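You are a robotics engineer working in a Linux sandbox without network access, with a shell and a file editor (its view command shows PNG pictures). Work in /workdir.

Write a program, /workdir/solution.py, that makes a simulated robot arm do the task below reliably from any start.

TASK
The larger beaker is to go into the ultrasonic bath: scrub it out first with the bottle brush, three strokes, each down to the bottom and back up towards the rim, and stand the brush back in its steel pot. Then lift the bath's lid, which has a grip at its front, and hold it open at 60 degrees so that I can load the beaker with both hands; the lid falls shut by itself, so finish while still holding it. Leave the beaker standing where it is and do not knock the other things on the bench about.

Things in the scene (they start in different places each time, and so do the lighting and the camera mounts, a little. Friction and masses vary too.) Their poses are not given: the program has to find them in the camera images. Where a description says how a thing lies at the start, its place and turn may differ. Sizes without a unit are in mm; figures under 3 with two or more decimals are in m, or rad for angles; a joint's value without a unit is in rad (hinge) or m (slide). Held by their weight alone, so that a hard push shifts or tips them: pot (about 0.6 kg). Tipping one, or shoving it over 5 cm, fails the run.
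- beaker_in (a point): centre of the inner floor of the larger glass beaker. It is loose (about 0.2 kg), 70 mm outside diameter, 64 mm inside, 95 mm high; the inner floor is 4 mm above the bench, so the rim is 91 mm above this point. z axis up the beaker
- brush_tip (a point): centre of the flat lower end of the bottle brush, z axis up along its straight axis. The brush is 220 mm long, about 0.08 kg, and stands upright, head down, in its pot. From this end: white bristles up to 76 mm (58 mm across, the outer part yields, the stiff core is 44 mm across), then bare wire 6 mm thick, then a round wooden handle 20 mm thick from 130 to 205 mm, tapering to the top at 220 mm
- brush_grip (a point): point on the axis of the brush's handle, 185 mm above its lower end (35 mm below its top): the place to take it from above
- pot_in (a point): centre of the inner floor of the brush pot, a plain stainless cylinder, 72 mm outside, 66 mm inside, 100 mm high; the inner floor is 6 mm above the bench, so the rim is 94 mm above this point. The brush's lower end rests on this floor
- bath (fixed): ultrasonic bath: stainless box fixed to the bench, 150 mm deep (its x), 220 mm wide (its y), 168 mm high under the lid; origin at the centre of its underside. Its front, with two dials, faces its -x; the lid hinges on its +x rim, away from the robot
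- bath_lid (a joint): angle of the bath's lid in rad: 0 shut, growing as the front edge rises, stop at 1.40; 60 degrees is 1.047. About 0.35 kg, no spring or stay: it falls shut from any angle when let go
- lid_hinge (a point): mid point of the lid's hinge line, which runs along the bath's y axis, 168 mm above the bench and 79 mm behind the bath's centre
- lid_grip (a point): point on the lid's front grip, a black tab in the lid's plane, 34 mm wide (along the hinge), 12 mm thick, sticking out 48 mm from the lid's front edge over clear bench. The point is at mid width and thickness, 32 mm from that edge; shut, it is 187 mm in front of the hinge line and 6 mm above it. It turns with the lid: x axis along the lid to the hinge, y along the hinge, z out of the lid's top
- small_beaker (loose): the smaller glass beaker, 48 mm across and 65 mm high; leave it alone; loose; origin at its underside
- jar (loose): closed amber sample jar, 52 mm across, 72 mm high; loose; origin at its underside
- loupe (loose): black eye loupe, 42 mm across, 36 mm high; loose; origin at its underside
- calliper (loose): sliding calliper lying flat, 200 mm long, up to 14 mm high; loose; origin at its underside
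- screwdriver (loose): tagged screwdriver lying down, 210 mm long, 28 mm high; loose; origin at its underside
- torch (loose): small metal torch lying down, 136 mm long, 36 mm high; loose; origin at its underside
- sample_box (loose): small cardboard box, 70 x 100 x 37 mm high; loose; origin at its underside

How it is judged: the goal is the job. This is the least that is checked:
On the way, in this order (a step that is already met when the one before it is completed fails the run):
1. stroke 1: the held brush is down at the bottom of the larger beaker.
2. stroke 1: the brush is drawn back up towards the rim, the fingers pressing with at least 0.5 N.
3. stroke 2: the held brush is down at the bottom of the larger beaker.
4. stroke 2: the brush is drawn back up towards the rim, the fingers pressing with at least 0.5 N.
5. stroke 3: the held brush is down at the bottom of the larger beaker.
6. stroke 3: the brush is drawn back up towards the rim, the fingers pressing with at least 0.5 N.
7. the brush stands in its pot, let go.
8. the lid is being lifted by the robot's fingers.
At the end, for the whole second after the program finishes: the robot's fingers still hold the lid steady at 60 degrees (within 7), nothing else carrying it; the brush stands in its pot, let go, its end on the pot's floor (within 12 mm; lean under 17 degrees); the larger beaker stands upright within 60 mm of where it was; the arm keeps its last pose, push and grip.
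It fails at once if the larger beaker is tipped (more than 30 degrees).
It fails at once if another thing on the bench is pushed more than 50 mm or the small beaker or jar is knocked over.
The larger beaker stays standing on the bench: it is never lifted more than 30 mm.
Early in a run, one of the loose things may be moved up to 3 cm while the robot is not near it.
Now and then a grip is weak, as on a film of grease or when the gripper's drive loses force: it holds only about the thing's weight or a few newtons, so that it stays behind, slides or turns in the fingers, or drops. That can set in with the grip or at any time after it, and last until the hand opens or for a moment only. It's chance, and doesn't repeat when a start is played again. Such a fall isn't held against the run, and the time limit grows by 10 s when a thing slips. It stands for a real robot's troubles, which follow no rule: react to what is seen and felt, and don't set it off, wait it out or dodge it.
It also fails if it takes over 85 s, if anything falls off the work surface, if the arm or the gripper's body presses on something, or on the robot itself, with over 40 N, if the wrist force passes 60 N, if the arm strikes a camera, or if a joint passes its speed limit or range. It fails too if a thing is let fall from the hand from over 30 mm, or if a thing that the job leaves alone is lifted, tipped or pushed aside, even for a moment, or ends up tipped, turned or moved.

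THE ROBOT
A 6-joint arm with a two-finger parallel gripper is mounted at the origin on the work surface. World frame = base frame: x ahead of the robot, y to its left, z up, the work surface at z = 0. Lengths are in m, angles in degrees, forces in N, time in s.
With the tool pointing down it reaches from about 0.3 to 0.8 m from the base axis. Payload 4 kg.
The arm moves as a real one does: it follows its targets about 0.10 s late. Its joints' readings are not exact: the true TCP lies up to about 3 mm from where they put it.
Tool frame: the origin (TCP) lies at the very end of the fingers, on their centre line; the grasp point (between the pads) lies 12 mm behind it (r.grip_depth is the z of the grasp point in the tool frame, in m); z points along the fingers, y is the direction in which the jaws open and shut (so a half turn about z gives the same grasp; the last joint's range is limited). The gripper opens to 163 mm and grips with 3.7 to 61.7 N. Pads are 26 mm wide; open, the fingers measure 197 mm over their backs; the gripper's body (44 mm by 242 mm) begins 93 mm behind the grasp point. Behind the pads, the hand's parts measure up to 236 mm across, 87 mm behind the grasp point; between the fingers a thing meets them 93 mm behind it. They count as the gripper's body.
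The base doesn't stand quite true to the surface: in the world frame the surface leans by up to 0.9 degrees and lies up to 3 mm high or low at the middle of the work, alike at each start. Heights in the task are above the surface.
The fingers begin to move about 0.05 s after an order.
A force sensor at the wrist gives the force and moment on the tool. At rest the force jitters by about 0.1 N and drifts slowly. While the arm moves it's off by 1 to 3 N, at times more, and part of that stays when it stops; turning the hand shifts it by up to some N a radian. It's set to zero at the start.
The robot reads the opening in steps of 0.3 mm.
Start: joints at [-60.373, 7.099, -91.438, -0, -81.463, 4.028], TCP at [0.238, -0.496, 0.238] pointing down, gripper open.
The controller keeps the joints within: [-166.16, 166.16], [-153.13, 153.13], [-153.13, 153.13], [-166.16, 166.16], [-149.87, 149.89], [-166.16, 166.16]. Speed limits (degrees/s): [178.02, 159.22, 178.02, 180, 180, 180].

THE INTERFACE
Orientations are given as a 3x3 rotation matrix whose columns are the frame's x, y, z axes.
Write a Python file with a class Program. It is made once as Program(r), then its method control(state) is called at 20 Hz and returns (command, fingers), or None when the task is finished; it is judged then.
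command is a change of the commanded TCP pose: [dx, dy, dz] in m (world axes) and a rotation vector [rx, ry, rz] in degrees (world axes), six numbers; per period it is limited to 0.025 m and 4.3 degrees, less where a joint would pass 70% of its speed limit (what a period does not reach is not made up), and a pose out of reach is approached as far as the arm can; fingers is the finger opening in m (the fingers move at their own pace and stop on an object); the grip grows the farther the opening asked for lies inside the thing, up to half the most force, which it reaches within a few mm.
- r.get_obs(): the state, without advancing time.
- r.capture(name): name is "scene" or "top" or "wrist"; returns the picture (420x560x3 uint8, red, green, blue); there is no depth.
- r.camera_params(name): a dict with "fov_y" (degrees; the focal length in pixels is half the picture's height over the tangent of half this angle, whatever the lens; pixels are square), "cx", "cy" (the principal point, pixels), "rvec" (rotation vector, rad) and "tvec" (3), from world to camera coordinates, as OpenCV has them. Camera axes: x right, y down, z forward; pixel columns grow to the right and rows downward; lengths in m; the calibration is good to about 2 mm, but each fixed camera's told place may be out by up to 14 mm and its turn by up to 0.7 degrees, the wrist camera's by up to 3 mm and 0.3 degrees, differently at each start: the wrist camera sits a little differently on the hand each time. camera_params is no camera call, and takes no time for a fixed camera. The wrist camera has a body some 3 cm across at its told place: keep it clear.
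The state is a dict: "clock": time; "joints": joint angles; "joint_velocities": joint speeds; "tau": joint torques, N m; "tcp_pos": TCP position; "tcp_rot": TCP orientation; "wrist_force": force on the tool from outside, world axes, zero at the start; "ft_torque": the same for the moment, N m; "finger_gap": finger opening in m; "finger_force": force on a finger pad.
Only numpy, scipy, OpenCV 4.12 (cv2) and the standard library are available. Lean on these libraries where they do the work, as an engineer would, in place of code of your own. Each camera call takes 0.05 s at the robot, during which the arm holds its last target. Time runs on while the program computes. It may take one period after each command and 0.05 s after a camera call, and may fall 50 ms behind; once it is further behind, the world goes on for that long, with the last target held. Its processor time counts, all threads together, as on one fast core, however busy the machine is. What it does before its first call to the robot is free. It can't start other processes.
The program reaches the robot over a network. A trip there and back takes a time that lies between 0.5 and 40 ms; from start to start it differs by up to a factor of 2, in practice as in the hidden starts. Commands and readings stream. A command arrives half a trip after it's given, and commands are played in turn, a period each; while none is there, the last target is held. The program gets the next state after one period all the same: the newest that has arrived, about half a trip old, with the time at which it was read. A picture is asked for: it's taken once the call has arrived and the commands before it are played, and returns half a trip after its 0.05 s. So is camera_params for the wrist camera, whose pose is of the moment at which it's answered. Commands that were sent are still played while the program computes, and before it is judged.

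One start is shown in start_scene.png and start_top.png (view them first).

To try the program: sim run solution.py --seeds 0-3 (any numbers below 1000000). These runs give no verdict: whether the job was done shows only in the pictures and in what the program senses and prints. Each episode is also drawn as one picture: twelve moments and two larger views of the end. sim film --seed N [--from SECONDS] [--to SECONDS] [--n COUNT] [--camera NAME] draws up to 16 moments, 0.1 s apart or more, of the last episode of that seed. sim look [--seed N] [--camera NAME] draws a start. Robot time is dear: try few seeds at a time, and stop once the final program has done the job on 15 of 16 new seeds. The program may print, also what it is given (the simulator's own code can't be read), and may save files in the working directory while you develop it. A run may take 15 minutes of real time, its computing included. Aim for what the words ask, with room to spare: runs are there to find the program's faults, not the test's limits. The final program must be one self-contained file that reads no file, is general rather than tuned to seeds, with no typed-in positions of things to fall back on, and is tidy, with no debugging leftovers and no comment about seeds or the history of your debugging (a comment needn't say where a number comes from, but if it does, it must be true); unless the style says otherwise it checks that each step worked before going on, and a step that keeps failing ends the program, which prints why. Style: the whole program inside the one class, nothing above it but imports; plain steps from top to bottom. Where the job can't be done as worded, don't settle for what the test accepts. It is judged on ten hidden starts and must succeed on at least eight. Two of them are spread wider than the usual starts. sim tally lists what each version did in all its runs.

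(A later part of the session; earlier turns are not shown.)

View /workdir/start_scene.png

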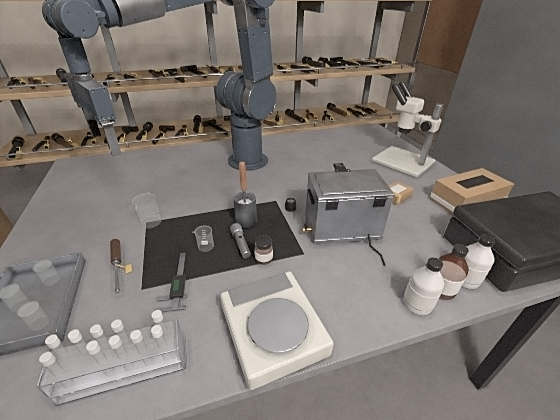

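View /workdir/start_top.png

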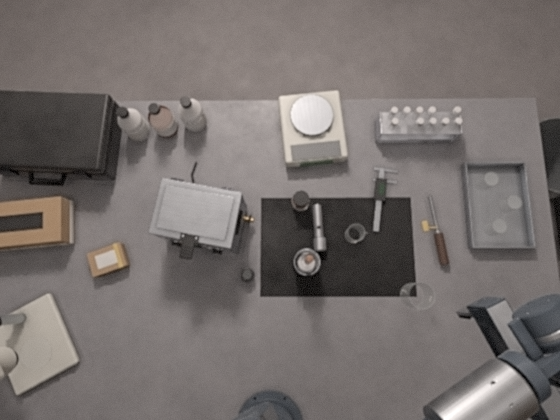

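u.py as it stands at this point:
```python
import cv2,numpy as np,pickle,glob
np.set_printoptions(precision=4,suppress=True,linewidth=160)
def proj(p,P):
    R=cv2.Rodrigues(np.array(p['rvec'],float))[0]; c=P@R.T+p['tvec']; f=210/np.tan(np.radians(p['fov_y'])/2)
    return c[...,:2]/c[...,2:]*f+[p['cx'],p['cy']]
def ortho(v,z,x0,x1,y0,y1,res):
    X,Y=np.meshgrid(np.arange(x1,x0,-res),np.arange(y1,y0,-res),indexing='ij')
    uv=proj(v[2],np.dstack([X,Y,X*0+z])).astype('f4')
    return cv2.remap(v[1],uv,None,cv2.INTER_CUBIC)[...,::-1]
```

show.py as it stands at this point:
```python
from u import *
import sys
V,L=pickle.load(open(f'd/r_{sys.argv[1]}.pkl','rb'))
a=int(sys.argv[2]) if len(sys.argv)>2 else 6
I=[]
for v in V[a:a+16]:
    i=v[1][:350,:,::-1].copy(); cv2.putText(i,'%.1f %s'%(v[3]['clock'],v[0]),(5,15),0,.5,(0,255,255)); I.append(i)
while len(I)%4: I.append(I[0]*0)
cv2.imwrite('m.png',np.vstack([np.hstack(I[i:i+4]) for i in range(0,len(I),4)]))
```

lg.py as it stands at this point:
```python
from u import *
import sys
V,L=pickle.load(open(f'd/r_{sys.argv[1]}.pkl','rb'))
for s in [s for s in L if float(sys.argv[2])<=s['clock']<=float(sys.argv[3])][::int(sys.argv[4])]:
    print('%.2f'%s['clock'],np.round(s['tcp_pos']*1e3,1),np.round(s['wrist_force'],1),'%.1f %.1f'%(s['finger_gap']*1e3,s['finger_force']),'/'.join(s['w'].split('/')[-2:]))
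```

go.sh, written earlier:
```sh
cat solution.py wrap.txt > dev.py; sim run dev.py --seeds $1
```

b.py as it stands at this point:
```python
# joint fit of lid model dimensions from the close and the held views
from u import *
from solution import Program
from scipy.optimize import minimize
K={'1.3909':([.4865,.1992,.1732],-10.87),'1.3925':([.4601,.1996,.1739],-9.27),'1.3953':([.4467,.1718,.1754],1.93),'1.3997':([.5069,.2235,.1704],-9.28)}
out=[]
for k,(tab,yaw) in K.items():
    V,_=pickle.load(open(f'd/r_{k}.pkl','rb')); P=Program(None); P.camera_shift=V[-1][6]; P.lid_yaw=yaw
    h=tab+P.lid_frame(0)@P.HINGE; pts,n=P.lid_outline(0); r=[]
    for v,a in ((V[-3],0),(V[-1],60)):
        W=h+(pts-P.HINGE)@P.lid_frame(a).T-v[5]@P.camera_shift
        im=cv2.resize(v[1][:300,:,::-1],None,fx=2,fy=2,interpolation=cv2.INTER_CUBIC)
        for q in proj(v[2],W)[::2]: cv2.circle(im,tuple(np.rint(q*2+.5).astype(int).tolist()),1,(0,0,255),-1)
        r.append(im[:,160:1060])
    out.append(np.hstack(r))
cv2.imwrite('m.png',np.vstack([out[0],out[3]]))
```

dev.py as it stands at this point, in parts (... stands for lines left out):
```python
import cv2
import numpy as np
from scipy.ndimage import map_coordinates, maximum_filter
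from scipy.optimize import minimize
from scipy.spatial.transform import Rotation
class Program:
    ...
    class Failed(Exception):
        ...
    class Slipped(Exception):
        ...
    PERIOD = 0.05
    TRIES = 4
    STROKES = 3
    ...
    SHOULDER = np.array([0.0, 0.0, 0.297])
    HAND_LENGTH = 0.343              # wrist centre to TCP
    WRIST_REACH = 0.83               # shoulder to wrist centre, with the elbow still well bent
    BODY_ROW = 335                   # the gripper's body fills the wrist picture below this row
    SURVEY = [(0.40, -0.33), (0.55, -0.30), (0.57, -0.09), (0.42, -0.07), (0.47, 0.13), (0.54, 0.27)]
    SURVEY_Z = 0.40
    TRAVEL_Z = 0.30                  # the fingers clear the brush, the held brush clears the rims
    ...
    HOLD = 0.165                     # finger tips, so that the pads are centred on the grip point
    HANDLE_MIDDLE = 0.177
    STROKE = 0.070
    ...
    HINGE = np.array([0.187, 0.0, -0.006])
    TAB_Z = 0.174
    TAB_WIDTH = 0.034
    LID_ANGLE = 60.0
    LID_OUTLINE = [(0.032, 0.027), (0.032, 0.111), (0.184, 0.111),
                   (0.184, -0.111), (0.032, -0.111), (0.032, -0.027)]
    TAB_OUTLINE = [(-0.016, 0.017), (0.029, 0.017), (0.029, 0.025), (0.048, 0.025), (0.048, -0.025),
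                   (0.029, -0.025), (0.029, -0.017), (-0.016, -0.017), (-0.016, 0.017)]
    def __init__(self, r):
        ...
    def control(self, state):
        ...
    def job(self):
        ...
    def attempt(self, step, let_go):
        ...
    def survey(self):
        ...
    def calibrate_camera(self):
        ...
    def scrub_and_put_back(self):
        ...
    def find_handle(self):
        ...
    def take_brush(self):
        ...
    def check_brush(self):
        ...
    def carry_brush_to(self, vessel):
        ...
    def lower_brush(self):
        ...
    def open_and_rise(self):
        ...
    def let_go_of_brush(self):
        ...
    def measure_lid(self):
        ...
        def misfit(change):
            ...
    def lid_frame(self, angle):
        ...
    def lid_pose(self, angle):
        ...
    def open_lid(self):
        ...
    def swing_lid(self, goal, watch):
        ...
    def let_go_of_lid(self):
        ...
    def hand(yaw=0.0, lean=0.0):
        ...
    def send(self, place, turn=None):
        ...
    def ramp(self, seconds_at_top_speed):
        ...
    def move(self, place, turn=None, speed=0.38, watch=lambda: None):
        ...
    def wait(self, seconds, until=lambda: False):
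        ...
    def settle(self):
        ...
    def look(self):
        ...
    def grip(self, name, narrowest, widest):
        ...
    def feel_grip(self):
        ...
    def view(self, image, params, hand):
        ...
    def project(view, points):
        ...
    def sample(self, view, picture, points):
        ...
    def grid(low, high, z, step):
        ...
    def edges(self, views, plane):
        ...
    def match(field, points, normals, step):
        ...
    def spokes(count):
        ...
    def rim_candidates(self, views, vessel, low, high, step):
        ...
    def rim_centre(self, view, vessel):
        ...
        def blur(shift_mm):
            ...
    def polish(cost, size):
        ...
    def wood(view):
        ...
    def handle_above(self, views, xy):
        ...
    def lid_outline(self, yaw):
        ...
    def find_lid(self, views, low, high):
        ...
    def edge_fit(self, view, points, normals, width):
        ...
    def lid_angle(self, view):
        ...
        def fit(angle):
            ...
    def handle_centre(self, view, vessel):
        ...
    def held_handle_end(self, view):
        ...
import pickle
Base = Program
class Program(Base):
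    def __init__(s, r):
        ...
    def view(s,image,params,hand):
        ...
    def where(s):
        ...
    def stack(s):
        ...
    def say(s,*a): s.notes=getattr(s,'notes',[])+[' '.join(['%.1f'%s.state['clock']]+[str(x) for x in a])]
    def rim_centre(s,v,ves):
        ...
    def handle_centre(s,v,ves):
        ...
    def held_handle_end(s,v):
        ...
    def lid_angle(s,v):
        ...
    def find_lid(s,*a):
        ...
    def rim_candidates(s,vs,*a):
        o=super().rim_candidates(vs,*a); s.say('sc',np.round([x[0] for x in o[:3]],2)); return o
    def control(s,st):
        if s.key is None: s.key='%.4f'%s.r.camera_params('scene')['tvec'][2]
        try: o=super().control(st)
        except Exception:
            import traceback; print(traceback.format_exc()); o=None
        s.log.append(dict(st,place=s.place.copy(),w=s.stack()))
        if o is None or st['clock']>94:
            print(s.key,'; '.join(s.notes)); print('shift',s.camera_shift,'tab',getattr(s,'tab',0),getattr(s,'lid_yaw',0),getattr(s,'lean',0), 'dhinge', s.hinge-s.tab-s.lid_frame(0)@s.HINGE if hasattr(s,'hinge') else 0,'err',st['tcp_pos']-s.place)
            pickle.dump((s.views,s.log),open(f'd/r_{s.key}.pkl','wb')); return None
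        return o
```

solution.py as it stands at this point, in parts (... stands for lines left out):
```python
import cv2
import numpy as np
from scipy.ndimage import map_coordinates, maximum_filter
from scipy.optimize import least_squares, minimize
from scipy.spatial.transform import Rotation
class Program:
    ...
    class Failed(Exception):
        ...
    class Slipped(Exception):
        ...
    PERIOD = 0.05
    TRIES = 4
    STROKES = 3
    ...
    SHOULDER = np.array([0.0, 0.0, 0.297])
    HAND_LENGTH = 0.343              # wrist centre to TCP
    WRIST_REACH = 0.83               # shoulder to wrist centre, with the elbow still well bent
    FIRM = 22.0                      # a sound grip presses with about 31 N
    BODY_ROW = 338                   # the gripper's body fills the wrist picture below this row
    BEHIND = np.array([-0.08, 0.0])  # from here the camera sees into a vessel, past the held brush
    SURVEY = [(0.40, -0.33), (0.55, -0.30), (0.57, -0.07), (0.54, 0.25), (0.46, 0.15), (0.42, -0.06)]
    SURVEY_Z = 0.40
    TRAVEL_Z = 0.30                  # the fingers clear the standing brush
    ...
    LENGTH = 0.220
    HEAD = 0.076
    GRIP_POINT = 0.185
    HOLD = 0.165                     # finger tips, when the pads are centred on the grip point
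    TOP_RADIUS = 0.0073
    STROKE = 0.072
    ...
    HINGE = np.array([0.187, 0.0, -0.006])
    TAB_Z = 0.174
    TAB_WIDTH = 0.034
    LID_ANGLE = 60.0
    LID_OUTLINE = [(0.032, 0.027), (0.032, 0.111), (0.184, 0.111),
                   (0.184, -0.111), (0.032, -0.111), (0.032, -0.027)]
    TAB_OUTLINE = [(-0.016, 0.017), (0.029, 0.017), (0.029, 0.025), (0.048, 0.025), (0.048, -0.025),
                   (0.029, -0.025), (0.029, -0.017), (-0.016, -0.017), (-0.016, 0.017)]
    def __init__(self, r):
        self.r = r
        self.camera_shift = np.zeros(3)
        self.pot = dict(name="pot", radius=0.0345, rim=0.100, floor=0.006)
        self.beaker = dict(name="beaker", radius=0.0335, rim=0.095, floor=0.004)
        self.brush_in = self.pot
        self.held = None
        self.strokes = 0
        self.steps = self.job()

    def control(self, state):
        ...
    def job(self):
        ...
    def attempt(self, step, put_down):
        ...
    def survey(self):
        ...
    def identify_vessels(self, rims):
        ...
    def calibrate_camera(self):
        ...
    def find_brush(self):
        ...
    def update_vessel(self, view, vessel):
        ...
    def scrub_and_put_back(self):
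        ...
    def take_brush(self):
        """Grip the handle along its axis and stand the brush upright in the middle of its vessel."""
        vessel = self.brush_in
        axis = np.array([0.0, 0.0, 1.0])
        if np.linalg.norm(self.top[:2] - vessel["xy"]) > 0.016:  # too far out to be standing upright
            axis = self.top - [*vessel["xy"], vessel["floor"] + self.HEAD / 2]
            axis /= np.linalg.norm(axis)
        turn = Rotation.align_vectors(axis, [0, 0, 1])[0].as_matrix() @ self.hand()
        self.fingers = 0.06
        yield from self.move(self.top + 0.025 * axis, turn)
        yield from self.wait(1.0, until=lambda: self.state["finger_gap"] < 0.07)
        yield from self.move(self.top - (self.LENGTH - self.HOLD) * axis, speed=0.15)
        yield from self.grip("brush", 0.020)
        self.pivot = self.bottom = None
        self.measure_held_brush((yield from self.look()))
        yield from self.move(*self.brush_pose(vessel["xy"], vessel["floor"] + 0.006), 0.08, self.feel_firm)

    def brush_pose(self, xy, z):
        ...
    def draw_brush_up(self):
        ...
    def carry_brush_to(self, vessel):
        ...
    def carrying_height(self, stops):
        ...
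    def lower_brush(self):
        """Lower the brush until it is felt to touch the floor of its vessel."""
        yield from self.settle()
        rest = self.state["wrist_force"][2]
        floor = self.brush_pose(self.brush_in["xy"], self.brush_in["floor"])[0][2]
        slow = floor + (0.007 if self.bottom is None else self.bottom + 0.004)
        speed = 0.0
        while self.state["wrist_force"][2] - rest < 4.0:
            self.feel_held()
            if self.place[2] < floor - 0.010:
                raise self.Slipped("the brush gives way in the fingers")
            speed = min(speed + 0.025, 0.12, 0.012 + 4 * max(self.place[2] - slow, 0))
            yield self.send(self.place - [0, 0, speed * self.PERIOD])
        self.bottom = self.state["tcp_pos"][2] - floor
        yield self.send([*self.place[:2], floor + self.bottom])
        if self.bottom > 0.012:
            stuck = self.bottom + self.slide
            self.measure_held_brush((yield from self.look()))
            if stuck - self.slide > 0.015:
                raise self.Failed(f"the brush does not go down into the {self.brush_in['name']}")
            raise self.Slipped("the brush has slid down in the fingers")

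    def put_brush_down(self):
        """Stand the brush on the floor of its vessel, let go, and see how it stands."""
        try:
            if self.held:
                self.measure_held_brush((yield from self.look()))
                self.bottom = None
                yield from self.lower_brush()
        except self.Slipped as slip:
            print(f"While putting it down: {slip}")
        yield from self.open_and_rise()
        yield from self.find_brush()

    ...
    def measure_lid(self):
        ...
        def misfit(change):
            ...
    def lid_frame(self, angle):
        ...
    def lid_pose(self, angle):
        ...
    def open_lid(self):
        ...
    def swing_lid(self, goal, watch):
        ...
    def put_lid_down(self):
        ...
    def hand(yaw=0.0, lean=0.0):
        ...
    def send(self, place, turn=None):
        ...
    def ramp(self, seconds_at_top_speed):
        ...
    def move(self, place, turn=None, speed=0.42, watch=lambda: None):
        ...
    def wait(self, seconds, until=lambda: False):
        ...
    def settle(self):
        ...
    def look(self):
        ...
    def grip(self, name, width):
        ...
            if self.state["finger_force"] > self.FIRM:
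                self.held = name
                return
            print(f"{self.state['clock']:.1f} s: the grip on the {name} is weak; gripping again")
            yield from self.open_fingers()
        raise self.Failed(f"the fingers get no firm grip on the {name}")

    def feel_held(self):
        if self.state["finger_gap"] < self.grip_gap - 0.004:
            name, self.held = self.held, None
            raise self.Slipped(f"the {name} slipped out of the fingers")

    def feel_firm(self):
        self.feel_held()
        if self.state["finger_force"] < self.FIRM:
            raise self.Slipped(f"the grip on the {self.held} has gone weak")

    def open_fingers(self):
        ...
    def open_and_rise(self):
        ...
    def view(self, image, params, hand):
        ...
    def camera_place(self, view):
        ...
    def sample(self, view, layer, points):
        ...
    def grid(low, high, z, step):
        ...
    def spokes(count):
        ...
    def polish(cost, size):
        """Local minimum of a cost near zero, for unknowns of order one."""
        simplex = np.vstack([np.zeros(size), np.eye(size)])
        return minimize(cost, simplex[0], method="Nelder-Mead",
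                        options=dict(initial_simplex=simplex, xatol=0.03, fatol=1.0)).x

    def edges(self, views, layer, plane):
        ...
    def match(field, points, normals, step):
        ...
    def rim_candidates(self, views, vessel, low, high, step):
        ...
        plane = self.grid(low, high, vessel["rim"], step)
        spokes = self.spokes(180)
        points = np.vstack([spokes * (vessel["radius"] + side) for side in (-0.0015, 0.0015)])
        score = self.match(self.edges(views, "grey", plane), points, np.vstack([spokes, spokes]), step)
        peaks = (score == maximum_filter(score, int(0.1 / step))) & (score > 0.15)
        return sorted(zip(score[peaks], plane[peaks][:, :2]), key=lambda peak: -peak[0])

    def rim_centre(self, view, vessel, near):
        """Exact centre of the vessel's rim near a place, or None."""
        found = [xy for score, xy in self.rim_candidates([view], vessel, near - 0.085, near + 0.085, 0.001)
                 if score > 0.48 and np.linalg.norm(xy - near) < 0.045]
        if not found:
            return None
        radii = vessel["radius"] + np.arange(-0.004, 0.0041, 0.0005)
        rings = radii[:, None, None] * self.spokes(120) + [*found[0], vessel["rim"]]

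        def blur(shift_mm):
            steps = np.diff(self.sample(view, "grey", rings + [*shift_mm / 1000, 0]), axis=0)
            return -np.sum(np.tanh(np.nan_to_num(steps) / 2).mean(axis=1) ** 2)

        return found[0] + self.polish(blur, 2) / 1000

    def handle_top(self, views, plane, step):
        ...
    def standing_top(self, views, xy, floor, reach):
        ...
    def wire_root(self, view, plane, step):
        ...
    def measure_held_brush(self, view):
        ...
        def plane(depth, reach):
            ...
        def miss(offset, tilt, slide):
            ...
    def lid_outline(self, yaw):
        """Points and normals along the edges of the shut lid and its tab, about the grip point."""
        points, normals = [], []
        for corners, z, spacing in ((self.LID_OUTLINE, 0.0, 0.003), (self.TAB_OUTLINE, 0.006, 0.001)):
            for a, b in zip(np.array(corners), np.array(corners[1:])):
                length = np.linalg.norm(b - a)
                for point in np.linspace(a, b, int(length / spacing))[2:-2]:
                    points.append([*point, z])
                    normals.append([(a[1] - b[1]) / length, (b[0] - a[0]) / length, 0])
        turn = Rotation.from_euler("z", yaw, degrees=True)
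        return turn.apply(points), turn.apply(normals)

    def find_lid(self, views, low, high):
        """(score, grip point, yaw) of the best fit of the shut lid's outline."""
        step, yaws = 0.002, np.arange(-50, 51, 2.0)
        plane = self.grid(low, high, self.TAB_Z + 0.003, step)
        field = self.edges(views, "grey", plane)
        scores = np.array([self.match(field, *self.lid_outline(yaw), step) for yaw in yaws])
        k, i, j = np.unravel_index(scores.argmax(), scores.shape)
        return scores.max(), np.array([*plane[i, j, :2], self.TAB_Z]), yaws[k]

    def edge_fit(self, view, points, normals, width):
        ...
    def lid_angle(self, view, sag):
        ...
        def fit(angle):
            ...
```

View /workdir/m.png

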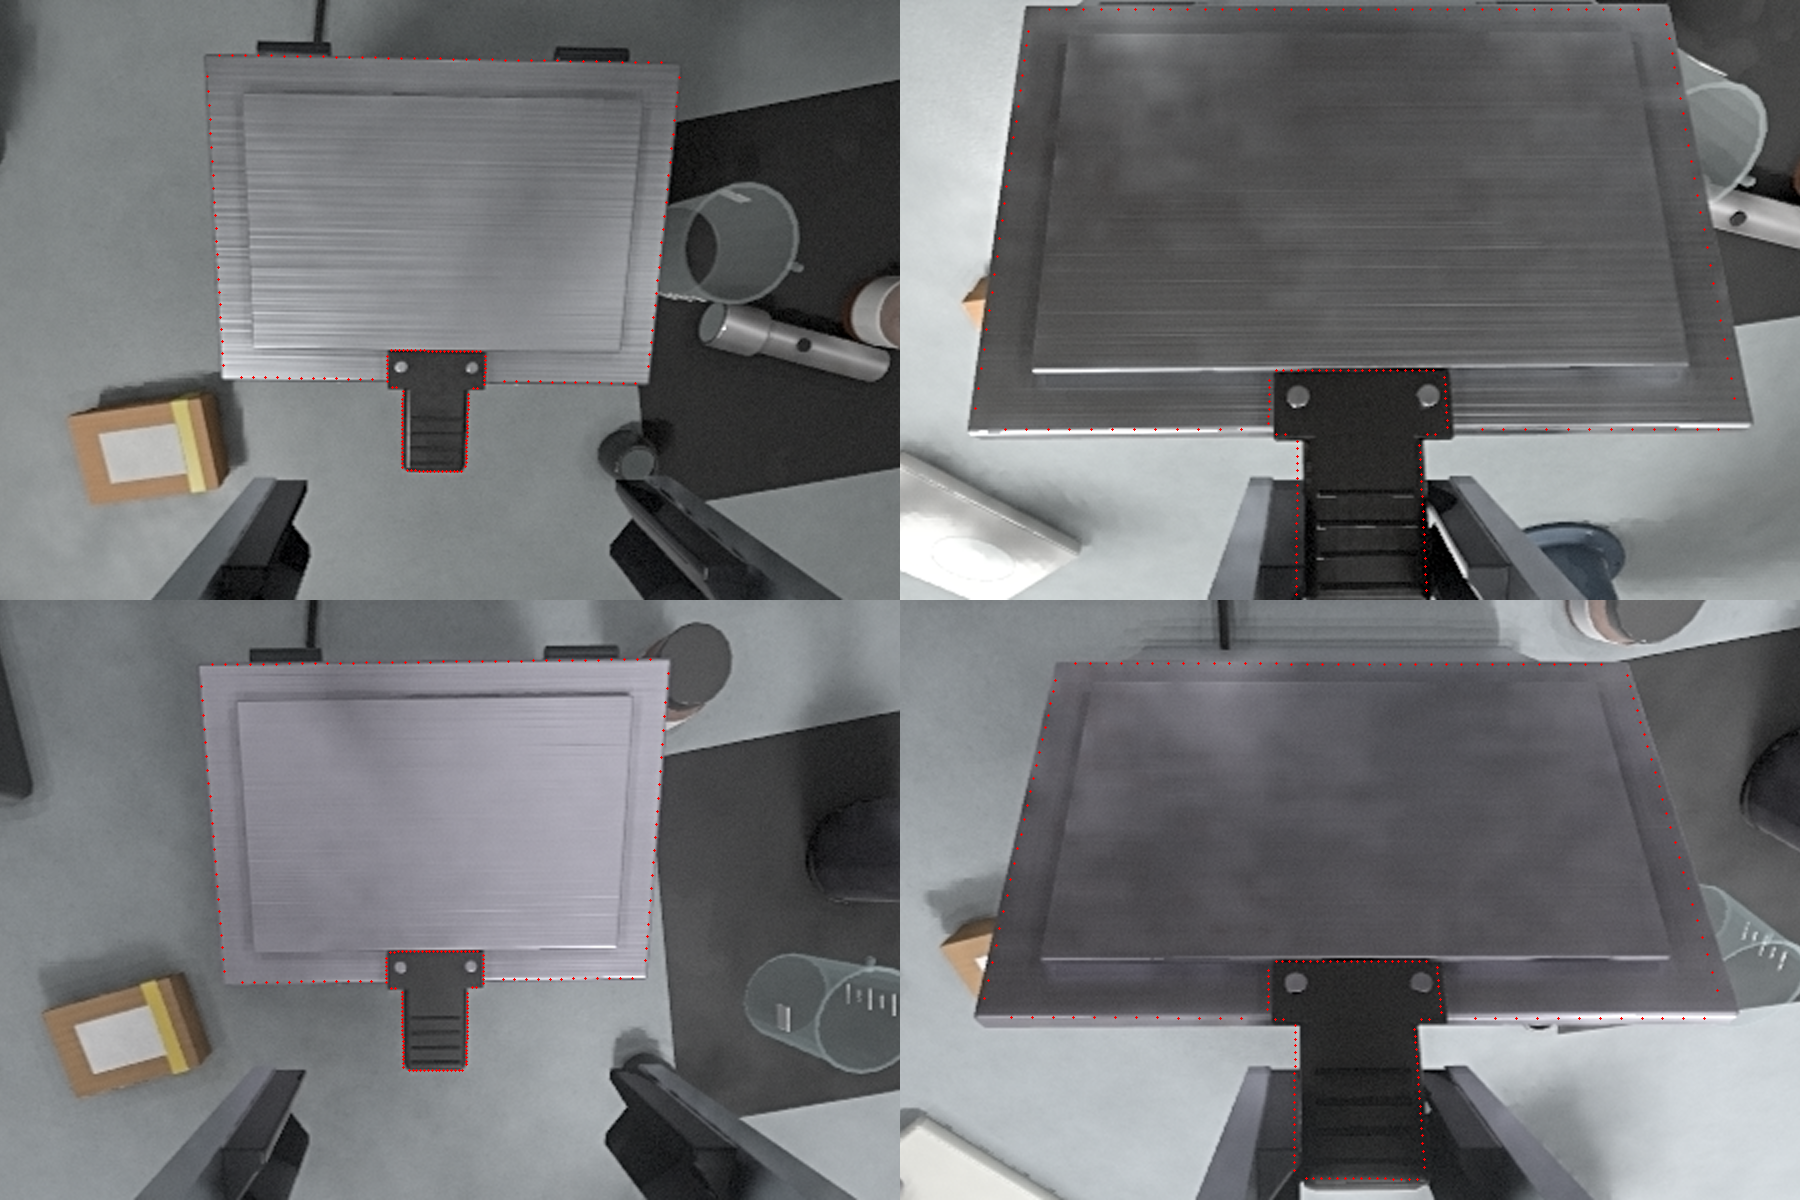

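```bash
cd /workdir; cat > b.py <<'E'
from u import *
from solution import Program
from scipy.optimize import minimize
K={'1.3909':([.4865,.1992,.1732],-10.87),'1.3925':([.4601,.1996,.1739],-9.27),'1.3953':([.4467,.1718,.1754],1.93),'1.3997':([.5069,.2235,.1734],-9.28)}
for k,(tab,yaw) in K.items():
    V,_=pickle.load(open(f'd/r_{k}.pkl','rb')); P=Program(None); P.camera_shift=V[-1][6]
    vs=[(P.view(v[1],v[2],v[5]),a) for v,a in ((V[2],0),(V[4],0),(V[5],0),(V[-3],0),(V[-1],60))]
    p0,n=P.lid_outline(0); lid=p0[:,2]==0
    def c(u,w):
        u=u/1000; P.lid_yaw=yaw+u[3]*300; p=p0.copy()
        p[lid,1]*=1+u[4]/.111; p[lid,0]=np.interp(p0[lid,0],[.032,.184],[.032+u[5],.184+u[6]]); p[lid,2]=u[7]
        h=tab+u[:3]+P.lid_frame(0)@P.HINGE
        return -np.mean([P.edge_fit(v,h+(p-P.HINGE)@P.lid_frame(a).T,n@P.lid_frame(a).T,w) for v,a in vs])
    u=np.zeros(8)
    for w in (.002,.001,.0007): u=minimize(c,u,args=(w,),method='Nelder-Mead',options=dict(initial_simplex=u+np.vstack([np.zeros(8),np.eye(8)*1.5]),xatol=.02)).x
    print(k,u,tab[2]+u[2]/1e3,c(u,.001))
E
python3 b.py
```

```text
1.3909 [ 0.1455  0.126   1.7171  0.9709 -1.5974  0.3393 -2.99    4.7793] 0.17491707884557217 -0.7086244
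1.3925 [ 0.1869 -0.1592  1.3427  0.1259 -0.5269 -0.124  -3.0983  1.9915] 0.17524273219529324 -0.7297633
1.3953 [ 0.0523 -0.2745  0.2299  0.3559 -1.504   0.3223 -2.9757  4.5866] 0.17562993838550717 -0.6471049
1.3997 [ 0.0107 -0.2767 -1.6592  0.0428 -1.4008  0.0566 -2.8483  3.922 ] 0.17174077234167415 -0.6671934
```

```bash
cd /workdir; python3 - <<'E'
s=open('solution.py').read()
s=s.replace("0.111)","0.110)").replace("(0.184,","(0.182,").replace("(self.LID_OUTLINE, 0.0, 0.003)","(self.LID_OUTLINE, 0.004, 0.003)").replace("self.TAB_Z + 0.003","self.TAB_Z + 0.005")
open('solution.py','w').write(s)
w=open('wrap.txt').read()
i=w.index("    def rim_centre"); j=w.index("    def find_lid")
w=w[:i]+'''    def rim_centre(s,v,ves,near):
        o=super().rim_centre(v,ves,near); s.say(ves['name'],None if o is None else np.round((o-near)*1e3,1),s.sc[:1]); return o
    def standing_top(s,v,xy,*a):
        o=super().standing_top(v,xy,*a); s.say('top',None if o is None else np.round((o[:2]-xy)*1e3,1),'%.2f'%s.ts); return o
    def handle_top(s,*a):
        o=super().handle_top(*a); s.ts=o[0]; return o
    def measure_held_brush(s,v):
        super().measure_held_brush(v); s.say('held %.1f/%.1f/%.1f'%(s.pivot[0]*1e3,s.tilt,s.slide*1e3),'' if s.bottom is None else 'b%.1f'%(s.bottom*1e3))
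    def lid_angle(s,*v):
        o=super().lid_angle(*v); s.say('lid',o); return o
'''+w[j:]
w=w.replace("s.say('sc',np.round([x[0] for x in o[:3]],2)); return o","s.sc=np.round([x[0] for x in o[:3]],2)\n        if len(vs)>1: s.say('sc',s.sc)\n        return o")
w=w.replace("print('shift'","print('pot',s.pot.get('xy'),'beaker',s.beaker.get('xy'),'shift'").replace(",'err',st['tcp_pos']-s.place","")
open('wrap.txt','w').write(w)
E
mkdir -p d/old; mv d/r_* d/old; sh go.sh 5-9
```

```text
seed 5: ran (51.04 s, 1.02 s of it while the program computed)
  peaks (forces smoothed over 0.04 s; joint_speed as a share of its limit): {'wrist_N': 8.75, 'joint_speed': 0.45}
  printed:
    Done: 3 strokes, the brush is in its pot, the lid is held at 60 degrees
    1.3929 8.0 lid0 0.81 [0.498 0.248 0.174] -6.0; 8.0 sc [0.64 0.64 0.28]; 10.5 top None 0.09; 10.5 beaker [-0.1  0.3] [0.81]; 11.6 top [0.7 1.4] 0.70; 11.6 pot [0.8 0.8] [0.87]; 12.8 pot [0.4 1.4] [0.74]; 14.7 pot [-0.1 -1.5] [0.78]; 16.8 pot [-1.8  0.5] [0.84]; 16.8 top [ 0.7 -0.7] 0.61; 19.3 held 0.6/1.4/0.0 ; 20.7 held 0.6/1.4/0.0 ; 22.5 held 0.6/1.4/0.4 ; 22.5 beaker [-2.4  0.6] [0.81]; 27.1 held 0.6/1.4/0.4 b-0.9; 29.9 held 0.6/1.4/0.4 b-0.9; 32.6 held 0.6/1.4/0.4 b-0.9; 34.5 held 0.6/1.4/0.4 b-0.9; 34.5 pot [-0.3 -0.1] [0.97]; 35.6 held 0.6/1.4/0.0 ; 40.4 pot [0.1 0. ] [0.91]; 40.4 top [ 3.5 -0.7] 0.71; 45.7 lid 1.0; 49.6 lid 61.5
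    pot [ 0.5518 -0.2028] beaker [ 0.504  -0.3815] shift [-0.0022 -0.0004  0.    ] tab [0.4967 0.2469 0.1707] -4.672198263804203 37 dhinge [-0.0014  0.      0.0015]
seed 6: ran (49.49 s, 1.01 s of it while the program computed)
  peaks (forces smoothed over 0.04 s; joint_speed as a share of its limit): {'wrist_N': 12.52, 'joint_speed': 0.45}
  printed:
    Done: 3 strokes, the brush is in its pot, the lid is held at 60 degrees
    1.3875 8.1 lid0 0.83 [0.476 0.192 0.174] -2.0; 8.1 sc [0.79 0.58 0.25]; 10.2 top None 0.00; 10.2 beaker [ 0.2 -1.8] [0.85]; 11.3 top [ 0.7 -1.4] 0.71; 11.3 pot [ 0.3 -0.8] [0.94]; 12.7 pot [ 0.7 -0.9] [0.84]; 14.5 pot [-0.1  0.3] [0.77]; 16.6 pot [0.9 0.1] [0.92]; 16.6 top [ 0.7 -0.7] 0.79; 19.1 held 0.4/0.2/0.0 ; 20.5 held 0.4/0.3/0.8 ; 22.1 held 0.4/0.1/1.0 ; 22.1 beaker [0.4 0.8] [0.85]; 26.6 held 0.4/0.2/0.0 b-1.4; 29.3 held 0.4/0.2/0.0 b-0.3; 32.0 held 0.4/0.2/0.0 b-0.3; 34.0 held 0.4/0.4/1.5 b-0.3; 34.0 pot [0.3 0.6] [0.97]; 35.1 held 0.4/0.2/0.0 ; 39.7 pot [-0.3 -0.4] [0.9]; 39.7 top [1.4 0.7] 0.64; 44.1 lid 0.5; 48.0 lid 60.0
    pot [ 0.5017 -0.0651] beaker [ 0.5837 -0.205 ] shift [ 0.0009 -0.0006  0.    ] tab [0.4778 0.1923 0.1755] -2.8200313511122177 29 dhinge [0.0005 0.0003 0.0002]
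seed 7: ran (49.81 s, 1.01 s of it while the program computed)
  peaks (forces smoothed over 0.04 s; joint_speed as a share of its limit): {'wrist_N': 10.28, 'joint_speed': 0.43}
  printed:
    Done: 3 strokes, the brush is in its pot, the lid is held at 60 degrees
    1.3661 8.0 lid0 0.76 [0.482 0.26  0.174] -6.0; 8.0 sc [0.79 0.67 0.29]; 9.8 top None -0.00; 9.8 beaker [0.6 0. ] [0.88]; 10.9 top [0.  1.4] 0.74; 10.9 pot [-0.6  2.3] [0.93]; 12.1 pot [ 0.  -1.5] [0.77]; 13.9 pot [ 1.1 -0.2] [0.79]; 16.0 pot [ 1.6 -1.4] [0.88]; 16.0 top [ 0.7 -0.7] 0.74; 18.6 held 1.4/1.0/0.0 ; 19.9 held 1.4/1.1/0.7 ; 21.8 held 1.4/0.9/1.7 ; 21.8 beaker [ 0.6 -0.8] [0.88]; 26.2 held 1.4/0.9/-0.7 b0.0; 28.8 held 1.4/0.9/-0.7 b2.5; 31.5 held 1.4/0.9/-0.7 b2.5; 33.3 held 1.4/0.9/1.7 b2.5; 33.3 pot [-0.4  0.5] [0.98]; 34.4 held 1.4/1.1/0.7 ; 39.1 pot [ 0.2 -0.6] [0.91]; 39.1 top [ 1.4 -0.7] 0.73; 44.5 lid 0.5; 48.4 lid 60.0
    pot [ 0.5073 -0.2422] beaker [ 0.5497 -0.0728] shift [0.001  0.0009 0.    ] tab [0.4847 0.2592 0.1747] -6.259314360687697 35 dhinge [ 0.001  -0.0001 -0.0001]
seed 8: ran (50.72 s, 1.07 s of it while the program computed)
  peaks (forces smoothed over 0.04 s; joint_speed as a share of its limit): {'wrist_N': 13.82, 'joint_speed': 0.44}
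  printed:
    Done: 3 strokes, the brush is in its pot, the lid is held at 61 degrees
    1.4112 8.1 lid0 0.85 [0.47  0.18  0.174] 0.0; 8.1 sc [0.58 0.48 0.27]; 10.0 top [ 1.4 -2.1] 0.58; 10.0 pot [ 1.7 -0.2] [0.96]; 11.5 top None -0.00; 11.5 beaker [-1.   1.2] [0.84]; 13.0 pot [-0.1 -1.1] [0.84]; 14.9 pot [0.8 0.7] [0.81]; 17.0 pot [ 1.4 -0.6] [0.93]; 17.0 top [ 0.  -1.4] 0.68; 19.5 held 2.0/1.0/0.0 ; 20.9 held 2.0/0.9/-0.9 ; 23.1 held 2.0/1.0/-0.0 ; 23.1 beaker [ 1.2 -0.9] [0.82]; 27.4 held 2.0/1.0/0.0 b-1.1; 30.1 held 2.0/1.0/0.0 b-1.2; 33.0 held 2.0/1.0/0.0 b-1.2; 35.1 held 2.0/1.0/-0.0 b-1.2; 35.1 pot [-0.   0.1] [0.98]; 36.2 held 2.0/0.9/-1.0 ; 40.8 pot [-0.1 -0.1] [0.94]; 40.8 top [ 2.8 -0. ] 0.68; 45.4 lid 0.0; 49.3 lid 61.0
    pot [ 0.4405 -0.0924] beaker [ 0.3522 -0.3523] shift [0.0014 0.0007 0.    ] tab [0.4721 0.1795 0.1739] 0.11048554497287388 28 dhinge [0.0005 0.     0.0006]
seed 9: ran (51.27 s, 1.09 s of it while the program computed)
  peaks (forces smoothed over 0.04 s; joint_speed as a share of its limit): {'wrist_N': 11.55, 'joint_speed': 0.49}
  printed:
    Done: 3 strokes, the brush is in its pot, the lid is held at 61 degrees
    1.3781 8.1 lid0 0.81 [0.502 0.17  0.174] 6.0; 8.1 sc [0.63 0.53 0.26]; 10.4 top None -0.00; 10.4 beaker [-0.5  2.3] [0.79]; 12.0 top [ 0.7 -1.4] 0.78; 12.0 pot [ 0.3 -0.8] [0.85]; 13.2 pot [0.5 0. ] [0.76]; 15.1 pot [-0.9  0.1] [0.74]; 17.0 pot [0.1 0.9] [0.84]; 17.0 top [ 0.7 -0.7] 0.62; 19.5 held -1.1/1.0/0.0 ; 20.9 held -1.1/0.8/0.3 ; 23.4 held -1.1/1.1/0.8 ; 23.4 beaker [-0.1  1.3] [0.8]; 27.9 held -1.1/0.9/1.1 b-2.1; 30.7 held -1.1/0.9/1.1 b-2.3; 33.5 held -1.1/0.9/1.1 b-2.3; 35.7 held -1.1/0.6/1.3 b-2.3; 35.7 pot [0.  0.3] [0.97]; 36.8 held -1.1/0.8/0.3 ; 41.6 pot [ 0.1 -0.3] [0.87]; 41.6 top [1.4 0.7] 0.61; 45.9 lid 0.0; 49.8 lid 61.0
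    pot [ 0.588  -0.0014] beaker [ 0.3724 -0.2709] shift [ 0.     -0.0011  0.    ] tab [0.5023 0.1691 0.1734] 6.634685433903324 36 dhinge [0.0002 0.     0.0001]
seed 5 drawn, picture: /workdir/pics/film_16_5.png
seed 6 drawn, picture: /workdir/pics/film_16_6.png
seed 7 drawn, picture: /workdir/pics/film_16_7.png
seed 8 drawn, picture: /workdir/pics/film_16_8.png
seed 9 drawn, picture: /workdir/pics/film_16_9.png
5 run
```

```bash
cd /workdir; python3 - <<'E'
s=open('solution.py').read()
def rep(a,b):
    global s
    assert s.count(a)==1,a
    s=s.replace(a,b)
rep('''            speed = min(speed + 0.025, 0.12, 0.012 + 4 * max(self.place[2] - slow, 0))
''','''            fastest = 0.03 if self.may_have_slid else 0.11
            speed = min(speed + 0.025, fastest, 0.012 + 4 * max(self.place[2] - slow, 0))
''')
rep('''    def feel_held(self):
''','''    def feel_held(self):
        self.may_have_slid |= self.state["finger_force"] < self.FIRM
''')
rep('''        self.held = None
        self.strokes''','''        self.held = None
        self.may_have_slid = False
        self.strokes''')
rep('''        self.feel_held()
        place, turn, step''','''        self.may_have_slid = False
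        self.feel_held()
        place, turn, step''')
rep('''                self.bottom = None
                yield from self.lower_brush()
''','''                place, turn = self.brush_pose(self.brush_in["xy"], 0)
                yield from self.move([*place[:2], self.place[2]], turn, 0.08, self.feel_held)
                self.bottom = None
                yield from self.lower_brush()
''')
open('solution.py','w').write(s)
E
cat > inj.txt <<'E'

Logged = Program
class Program(Logged):
    def control(s,st):
        d=s.__dict__.setdefault('ev',{}); t=st['clock']; w=s.stack() if s.log else ''
        def on(k,c,T):
            if k in PLAN and c and k not in d: d[k]=t; print('inject',k,round(t,1))
            return k in d and t<d[k]+T
        if on('lidweak',s.held=='lid' and s.angle>40,.4) or on('brushweak',s.strokes==3 and s.place[2]>.28,2): st=dict(st,finger_force=12.)
        o=super().control(st)
        if o is None: return o
        if on('stay',s.strokes==1 and 'draw' in w and s.place[2]>.2,.45): o=(o[0],.024)
        if on('drop',s.strokes==0 and 'lower' in w,.3): o=(o[0],.024)
        if on('transit',s.strokes==0 and 'carry' in w and 'look' in w,.3): o=(o[0],.024)
        if on('liddrop',s.held=='lid' and s.angle>25,.3): o=(o[0],.038)
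        return o
E
inj(){ cat solution.py wrap.txt inj.txt > inj.py; echo "PLAN='$2'.split()" >> inj.py; sim run inj.py --seeds $1; }
inj 10 "stay lidweak"; inj 12 "drop brushweak liddrop"
```

```text
seed 10: ran (64.28 s, 1.02 s of it while the program computed)
  peaks (forces smoothed over 0.04 s; joint_speed as a share of its limit): {'wrist_N': 33.96, 'joint_speed': 0.45}
  printed:
    inject stay 27.0
    27.6 s: the brush slipped out of the fingers
    inject lidweak 53.2
    53.2 s: the grip on the lid has gone weak
    Done: 3 strokes, the brush is in its pot, the lid is held at 62 degrees
    1.3729 8.1 lid0 0.84 [0.506 0.192 0.174] -8.0; 8.1 sc [0.74 0.69 0.28]; 9.9 top None 0.00; 9.9 beaker [-0.2  0.1] [0.86]; 11.3 top [ 0.7 -2.8] 0.73; 11.3 pot [ 0.3 -1.2] [0.9]; 12.5 pot [-0.4 -2.2] [0.74]; 14.4 pot [ 3.1 -0.3] [0.79]; 16.5 pot [ 2.2 -3. ] [0.85]; 16.5 top [-0.  -1.4] 0.85; 19.1 held 2.0/0.8/0.0 ; 20.4 held 2.0/0.5/0.3 ; 22.7 held 2.0/0.5/0.3 ; 22.7 beaker [ 1.1 -2.6] [0.86]; 27.0 held 2.0/0.7/-0.7 b1.7; 29.6 beaker [-0.4 -0.1] [0.67]; 29.6 top None 0.86; 31.1 beaker [-0.1 -0. ] [0.83]; 31.1 top [-0.7  0.7] 0.87; 33.7 held 5.0/0.8/0.0 ; 35.0 held 5.0/0.5/-0.6 ; 38.0 held 5.0/0.7/-0.8 b0.9; 39.9 held 5.0/1.0/-0.3 b0.9; 39.9 pot [-0.4  0.1] [0.97]; 41.0 held 5.0/0.9/-1.1 ; 46.0 pot [ 0.5 -0.2] [0.84]; 46.0 top [ 1.4 -2.1] 0.80; 51.1 lid 0.0; 55.1 lid 9.5; 58.9 lid -1.0; 62.8 lid 60.5
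    pot [ 0.5811 -0.2458] beaker [ 0.4874 -0.0162] shift [0.0015 0.0027 0.    ] tab [0.5077 0.1881 0.1738] -7.991638886236119 35 dhinge [-0.0004  0.0007  0.0012]
seed 10 drawn, picture: /workdir/pics/film_17_10.png
1 run
seed 12: ran (45.48 s, 0.94 s of it while the program computed)
  peaks (forces smoothed over 0.04 s; joint_speed as a share of its limit): {'wrist_N': 2.41, 'joint_speed': 0.73}
  printed:
    inject drop 24.6
    25.0 s: the brush slipped out of the fingers
    30.2 s: the fingers missed the brush
    35.9 s: the fingers missed the brush
    41.5 s: the fingers missed the brush
    Stopped: the fingers missed the brush (4 tries)
    1.3870 8.1 lid0 0.84 [0.458 0.27  0.174] -8.0; 8.1 sc [0.62 0.57 0.26]; 10.6 top None 0.00; 10.6 beaker [ 2.8 -1.7] [0.77]; 12.4 top [ 3.5 -2.1] 0.63; 12.4 pot [ 2.1 -0.2] [0.96]; 13.7 pot [-0.1 -0.6] [0.81]; 15.5 pot [ 0.8 -0.4] [0.81]; 17.6 pot [ 0.3 -0.8] [0.89]; 17.6 top [ 0.7 -2.1] 0.60; 20.1 held 0.7/0.6/0.0 ; 21.5 held 0.7/0.8/-0.3 ; 23.8 held 0.7/3.8/-4.1 ; 23.8 beaker [-0.  -0.7] [0.76]; 27.1 beaker [-2.6 -0.4] [0.63]; 27.1 top [ 62.3 -14.7] 0.61; 32.8 beaker [-0.2  0.1] [0.64]; 32.8 top [ 63.  -15.4] 0.64; 38.4 beaker [-0. -0.] [0.64]; 38.4 top [ 63.  -15.4] 0.64; 44.1 beaker [0.2 0.1] [0.64]; 44.1 top [ 62.3 -15.4] 0.68
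    pot [0.4744 0.002 ] beaker [ 0.6522 -0.2846] shift [0.0001 0.0007 0.    ] tab [0.458 0.27  0.174] -8.0 0 dhinge 0
seed 12 drawn, picture: /workdir/pics/film_18_12.png
1 run
```

```bash
cd /workdir; python3 show.py 1.3870 12; python3 lg.py 1.3729 27 28.5 2; python3 - <<'E'
from u import *
V,L=pickle.load(open('d/r_1.3729.pkl','rb'))
for s in L:
    if np.linalg.norm(s['wrist_force'])>14: print(s['clock'],s['wrist_force'],s['w'])
V,L=pickle.load(open('d/r_1.3870.pkl','rb'))
for s in L:
    if abs(s['joint_velocities']).max()>100: print(s['clock'],s['joints'],s['w'])
E
python3 lg.py 1.3870 27 30.5 4; sim film --seed 12 --from 24.4 --to 30 --n 12
```

View /workdir/m.png

```text
27.07 [486.6 -16.7 242.3] [-0.2 -0.4 -1.1] 19.2 30.8 settle/wait
27.18 [486.6 -16.7 242.3] [-0.1 -0.3 -0.1] 23.3 0.0 scrub_and_put_back/lower_brush
27.27 [486.6 -16.7 242.4] [-0.3 -0.1  0.1] 23.9 0.0 scrub_and_put_back/lower_brush
27.38 [487.  -16.7 241.7] [-0.2 -0.3  0.2] 23.9 0.0 scrub_and_put_back/lower_brush
27.48 [487.1 -16.7 238.7] [ 0.3 -0.   0.2] 23.9 0.0 scrub_and_put_back/lower_brush
27.57 [486.5 -16.7 234.6] [-0.3 -0.3  0.3] 11.8 0.0 open_fingers/wait
27.68 [486.1 -16.7 231.1] [-0.  -0.3 -0.2] 8.6 0.0 open_fingers/wait
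27.77 [486.  -16.7 230.2] [ 0.2 -0.3 -0. ] 25.7 0.0 open_fingers/wait
27.88 [486.2 -16.7 230.2] [ 0.1 -0.5  0.2] 45.1 0.0 open_fingers/wait
27.98 [486.2 -16.7 230.2] [ 0.1 -0.4  0.1] 57.8 0.0 open_and_rise/move
28.07 [486.1 -16.5 230.2] [ 0.6 -0.5 -0.7] 59.9 0.0 open_and_rise/move
28.18 [483.3 -16.6 237.3] [-1.  -0.8 -0.8] 59.9 0.0 open_and_rise/move
28.27 [485.3 -16.5 256.8] [0.1 0.4 0.9] 59.9 0.0 find_brush/move
28.38 [487.7 -17.1 271. ] [1.  1.2 0.5] 64.3 0.0 find_brush/move
28.48 [482.1 -25.4 276.6] [ 1.1  0.8 -0.7] 81.4 0.0 find_brush/move
50.6667 [ -2.1713 -31.4626   6.2247] attempt/open_lid/grip/wait
53.2667 [-22.7366  -3.0122  20.689 ] attempt/put_lid_down/swing_lid
53.3167 [-28.1468  -3.1228  25.7599] attempt/put_lid_down/swing_lid
53.3667 [-21.5067   3.229   19.2974] attempt/put_lid_down/swing_lid
53.4167 [-13.5778  -2.9779   9.5526] attempt/put_lid_down/swing_lid
55.275 [-15.0651  -6.8089   2.0437] attempt/put_lid_down/swing_lid
55.325 [-17.1816  -6.6463   1.5605] attempt/put_lid_down/swing_lid
55.375 [-15.1961  -7.3467   1.1112] attempt/put_lid_down/swing_lid
55.575 [10.6304 -9.7645 -4.621 ] attempt/put_lid_down/swing_lid
55.625 [14.4961 -9.7949 -5.5068] attempt/put_lid_down/open_and_rise/open_fingers/wait
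55.675 [15.0017 -9.6052 -5.0637] attempt/put_lid_down/open_and_rise/open_fingers/wait
58.475 [  1.091  -41.1102   9.5372] attempt/open_lid/grip/wait
27.4083 [-19.6701  33.9019 -51.1324  -0.3624 -97.9366 -19.6023] attempt/scrub_and_put_back/take_brush/move
27.4583 [ -19.6371   38.2485  -45.4575   -0.5585 -100.9176  -19.5769] attempt/scrub_and_put_back/take_brush/move
27.5083 [ -19.5924   43.1775  -39.0802   -0.7397 -104.05    -19.5713] attempt/scrub_and_put_back/take_brush/move
27.5583 [ -19.549    48.1555  -32.5898   -0.8939 -107.1725  -19.57  ] attempt/scrub_and_put_back/take_brush/move
27.6083 [ -19.5125   52.8599  -26.234    -1.0231 -110.2173  -19.5707] attempt/scrub_and_put_back/take_brush/move
27.6583 [ -19.4851   57.1928  -20.0034   -1.1378 -113.154   -19.6011] attempt/scrub_and_put_back/take_brush/move
27.7083 [ -19.4575   61.2238  -13.8085   -1.2518 -116.0106  -19.6668] attempt/scrub_and_put_back/take_brush/move
27.7583 [ -19.4244   65.0731   -7.6721   -1.393  -118.792   -19.7334] attempt/scrub_and_put_back/take_brush/move
33.0667 [-19.6874  33.5966 -51.7597   0.0432 -97.8006 -19.6624] attempt/scrub_and_put_back/take_brush/move
33.1167 [ -19.6894   37.9926  -46.0167   -0.1541 -100.7955  -19.6266] attempt/scrub_and_put_back/take_brush/move
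33.1667 [ -19.6799   42.953   -39.5985   -0.3273 -103.9326  -19.6117] attempt/scrub_and_put_back/take_brush/move
33.2167 [ -19.6566   47.9413  -33.0965   -0.4685 -107.0572  -19.6112] attempt/scrub_and_put_back/take_brush/move
33.2667 [ -19.6288   52.6458  -26.7445   -0.5865 -110.1044  -19.6096] attempt/scrub_and_put_back/take_brush/move
33.3167 [ -19.6019   56.9763  -20.5223   -0.6904 -113.0444  -19.6098] attempt/scrub_and_put_back/take_brush/move
33.3667 [ -19.5751   61.0025  -14.3303   -0.7945 -115.9026  -19.656 ] attempt/scrub_and_put_back/take_brush/move
33.4167 [ -19.5405   64.8524   -8.1764   -0.918  -118.6911  -19.7097] attempt/scrub_and_put_back/take_brush/move
38.725 [-19.6727  33.5616 -51.7533  -0.2374 -97.7893 -19.6331] attempt/scrub_and_put_back/take_brush/move
38.775 [ -19.6038   37.9629  -46.0058   -0.4338 -100.783   -19.6143] attempt/scrub_and_put_back/take_brush/move
38.825 [ -19.5403   42.9243  -39.5846   -0.6057 -103.9163  -19.6115] attempt/scrub_and_put_back/take_brush/move
38.875 [ -19.4908   47.9148  -33.0841   -0.7496 -107.0402  -19.6123] attempt/scrub_and_put_back/take_brush/move
38.925 [ -19.4563   52.6177  -26.7322   -0.873  -110.0852  -19.6113] attempt/scrub_and_put_back/take_brush/move
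38.975 [ -19.4283   56.9474  -20.5101   -0.9827 -113.0241  -19.6611] attempt/scrub_and_put_back/take_brush/move
39.025 [ -19.4025   60.9722  -14.3175   -1.0934 -115.8801  -19.7315] attempt/scrub_and_put_back/take_brush/move
39.075 [ -19.3707   64.8239   -8.1648   -1.2261 -118.6691  -19.8036] attempt/scrub_and_put_back/take_brush/move
27.00 [ 624.6 -264.1  300.6] [ 0.1 -0.   0. ] 159.9 0.0 settle/wait
27.26 [ 625.8 -264.6  300.1] [-0.4  0.2 -0.1] 155.8 0.0 take_brush/move
27.46 [ 647.9 -275.7  296.7] [-0.5  1.8  1.1] 119.2 0.0 take_brush/move
27.66 [ 682.  -288.9  270.7] [ 0.1  0.1 -1.8] 79.9 0.0 take_brush/move
27.86 [ 692.5 -292.7  257.2] [-0.2 -0.8  0.4] 60.5 0.0 take_brush/move
28.06 [ 683.6 -289.6  250.8] [-0.4 -0.1  0.1] 59.9 0.0 take_brush/move
28.26 [ 678.  -288.   240.9] [ 0.3 -0.1  1.3] 59.9 0.0 take_brush/move
28.46 [ 669.9 -285.4  215.7] [-0.1 -0.3  0.5] 59.9 0.0 take_brush/move
28.66 [ 663.6 -283.3  197.5] [-0.4  0.4 -0.1] 59.9 0.0 take_brush/move
28.86 [ 661.3 -282.6  190.1] [-0.5  0.1  0.1] 59.9 0.0 settle/wait
29.06 [ 661.7 -282.6  190. ] [-0.1 -0.   0.4] 47.8 0.0 grip/wait
29.26 [ 661.9 -282.2  189.9] [-0.   0.   0.3] 9.4 0.0 grip/wait
29.46 [ 661.9 -282.1  189.8] [-0.3  0.1  0.2] 0.6 0.0 grip/wait
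29.66 [ 662.  -282.   189.8] [-0.2 -0.   0.2] 0.6 0.0 grip/wait
29.86 [ 662.  -282.   189.8] [-0.2  0.2  0.2] 0.6 0.0 grip/wait
30.06 [ 662.  -282.   189.8] [-0.2  0.1  0.2] 0.6 0.0 grip/wait
30.26 [ 662.  -282.   189.8] [-0.2  0.1  0.1] 0.6 0.0 open_fingers/wait
30.46 [ 662.  -282.   189.8] [-0.3  0.1  0.1] 31.6 0.0 open_fingers/wait
picture: /workdir/pics/part_1_12.png
```

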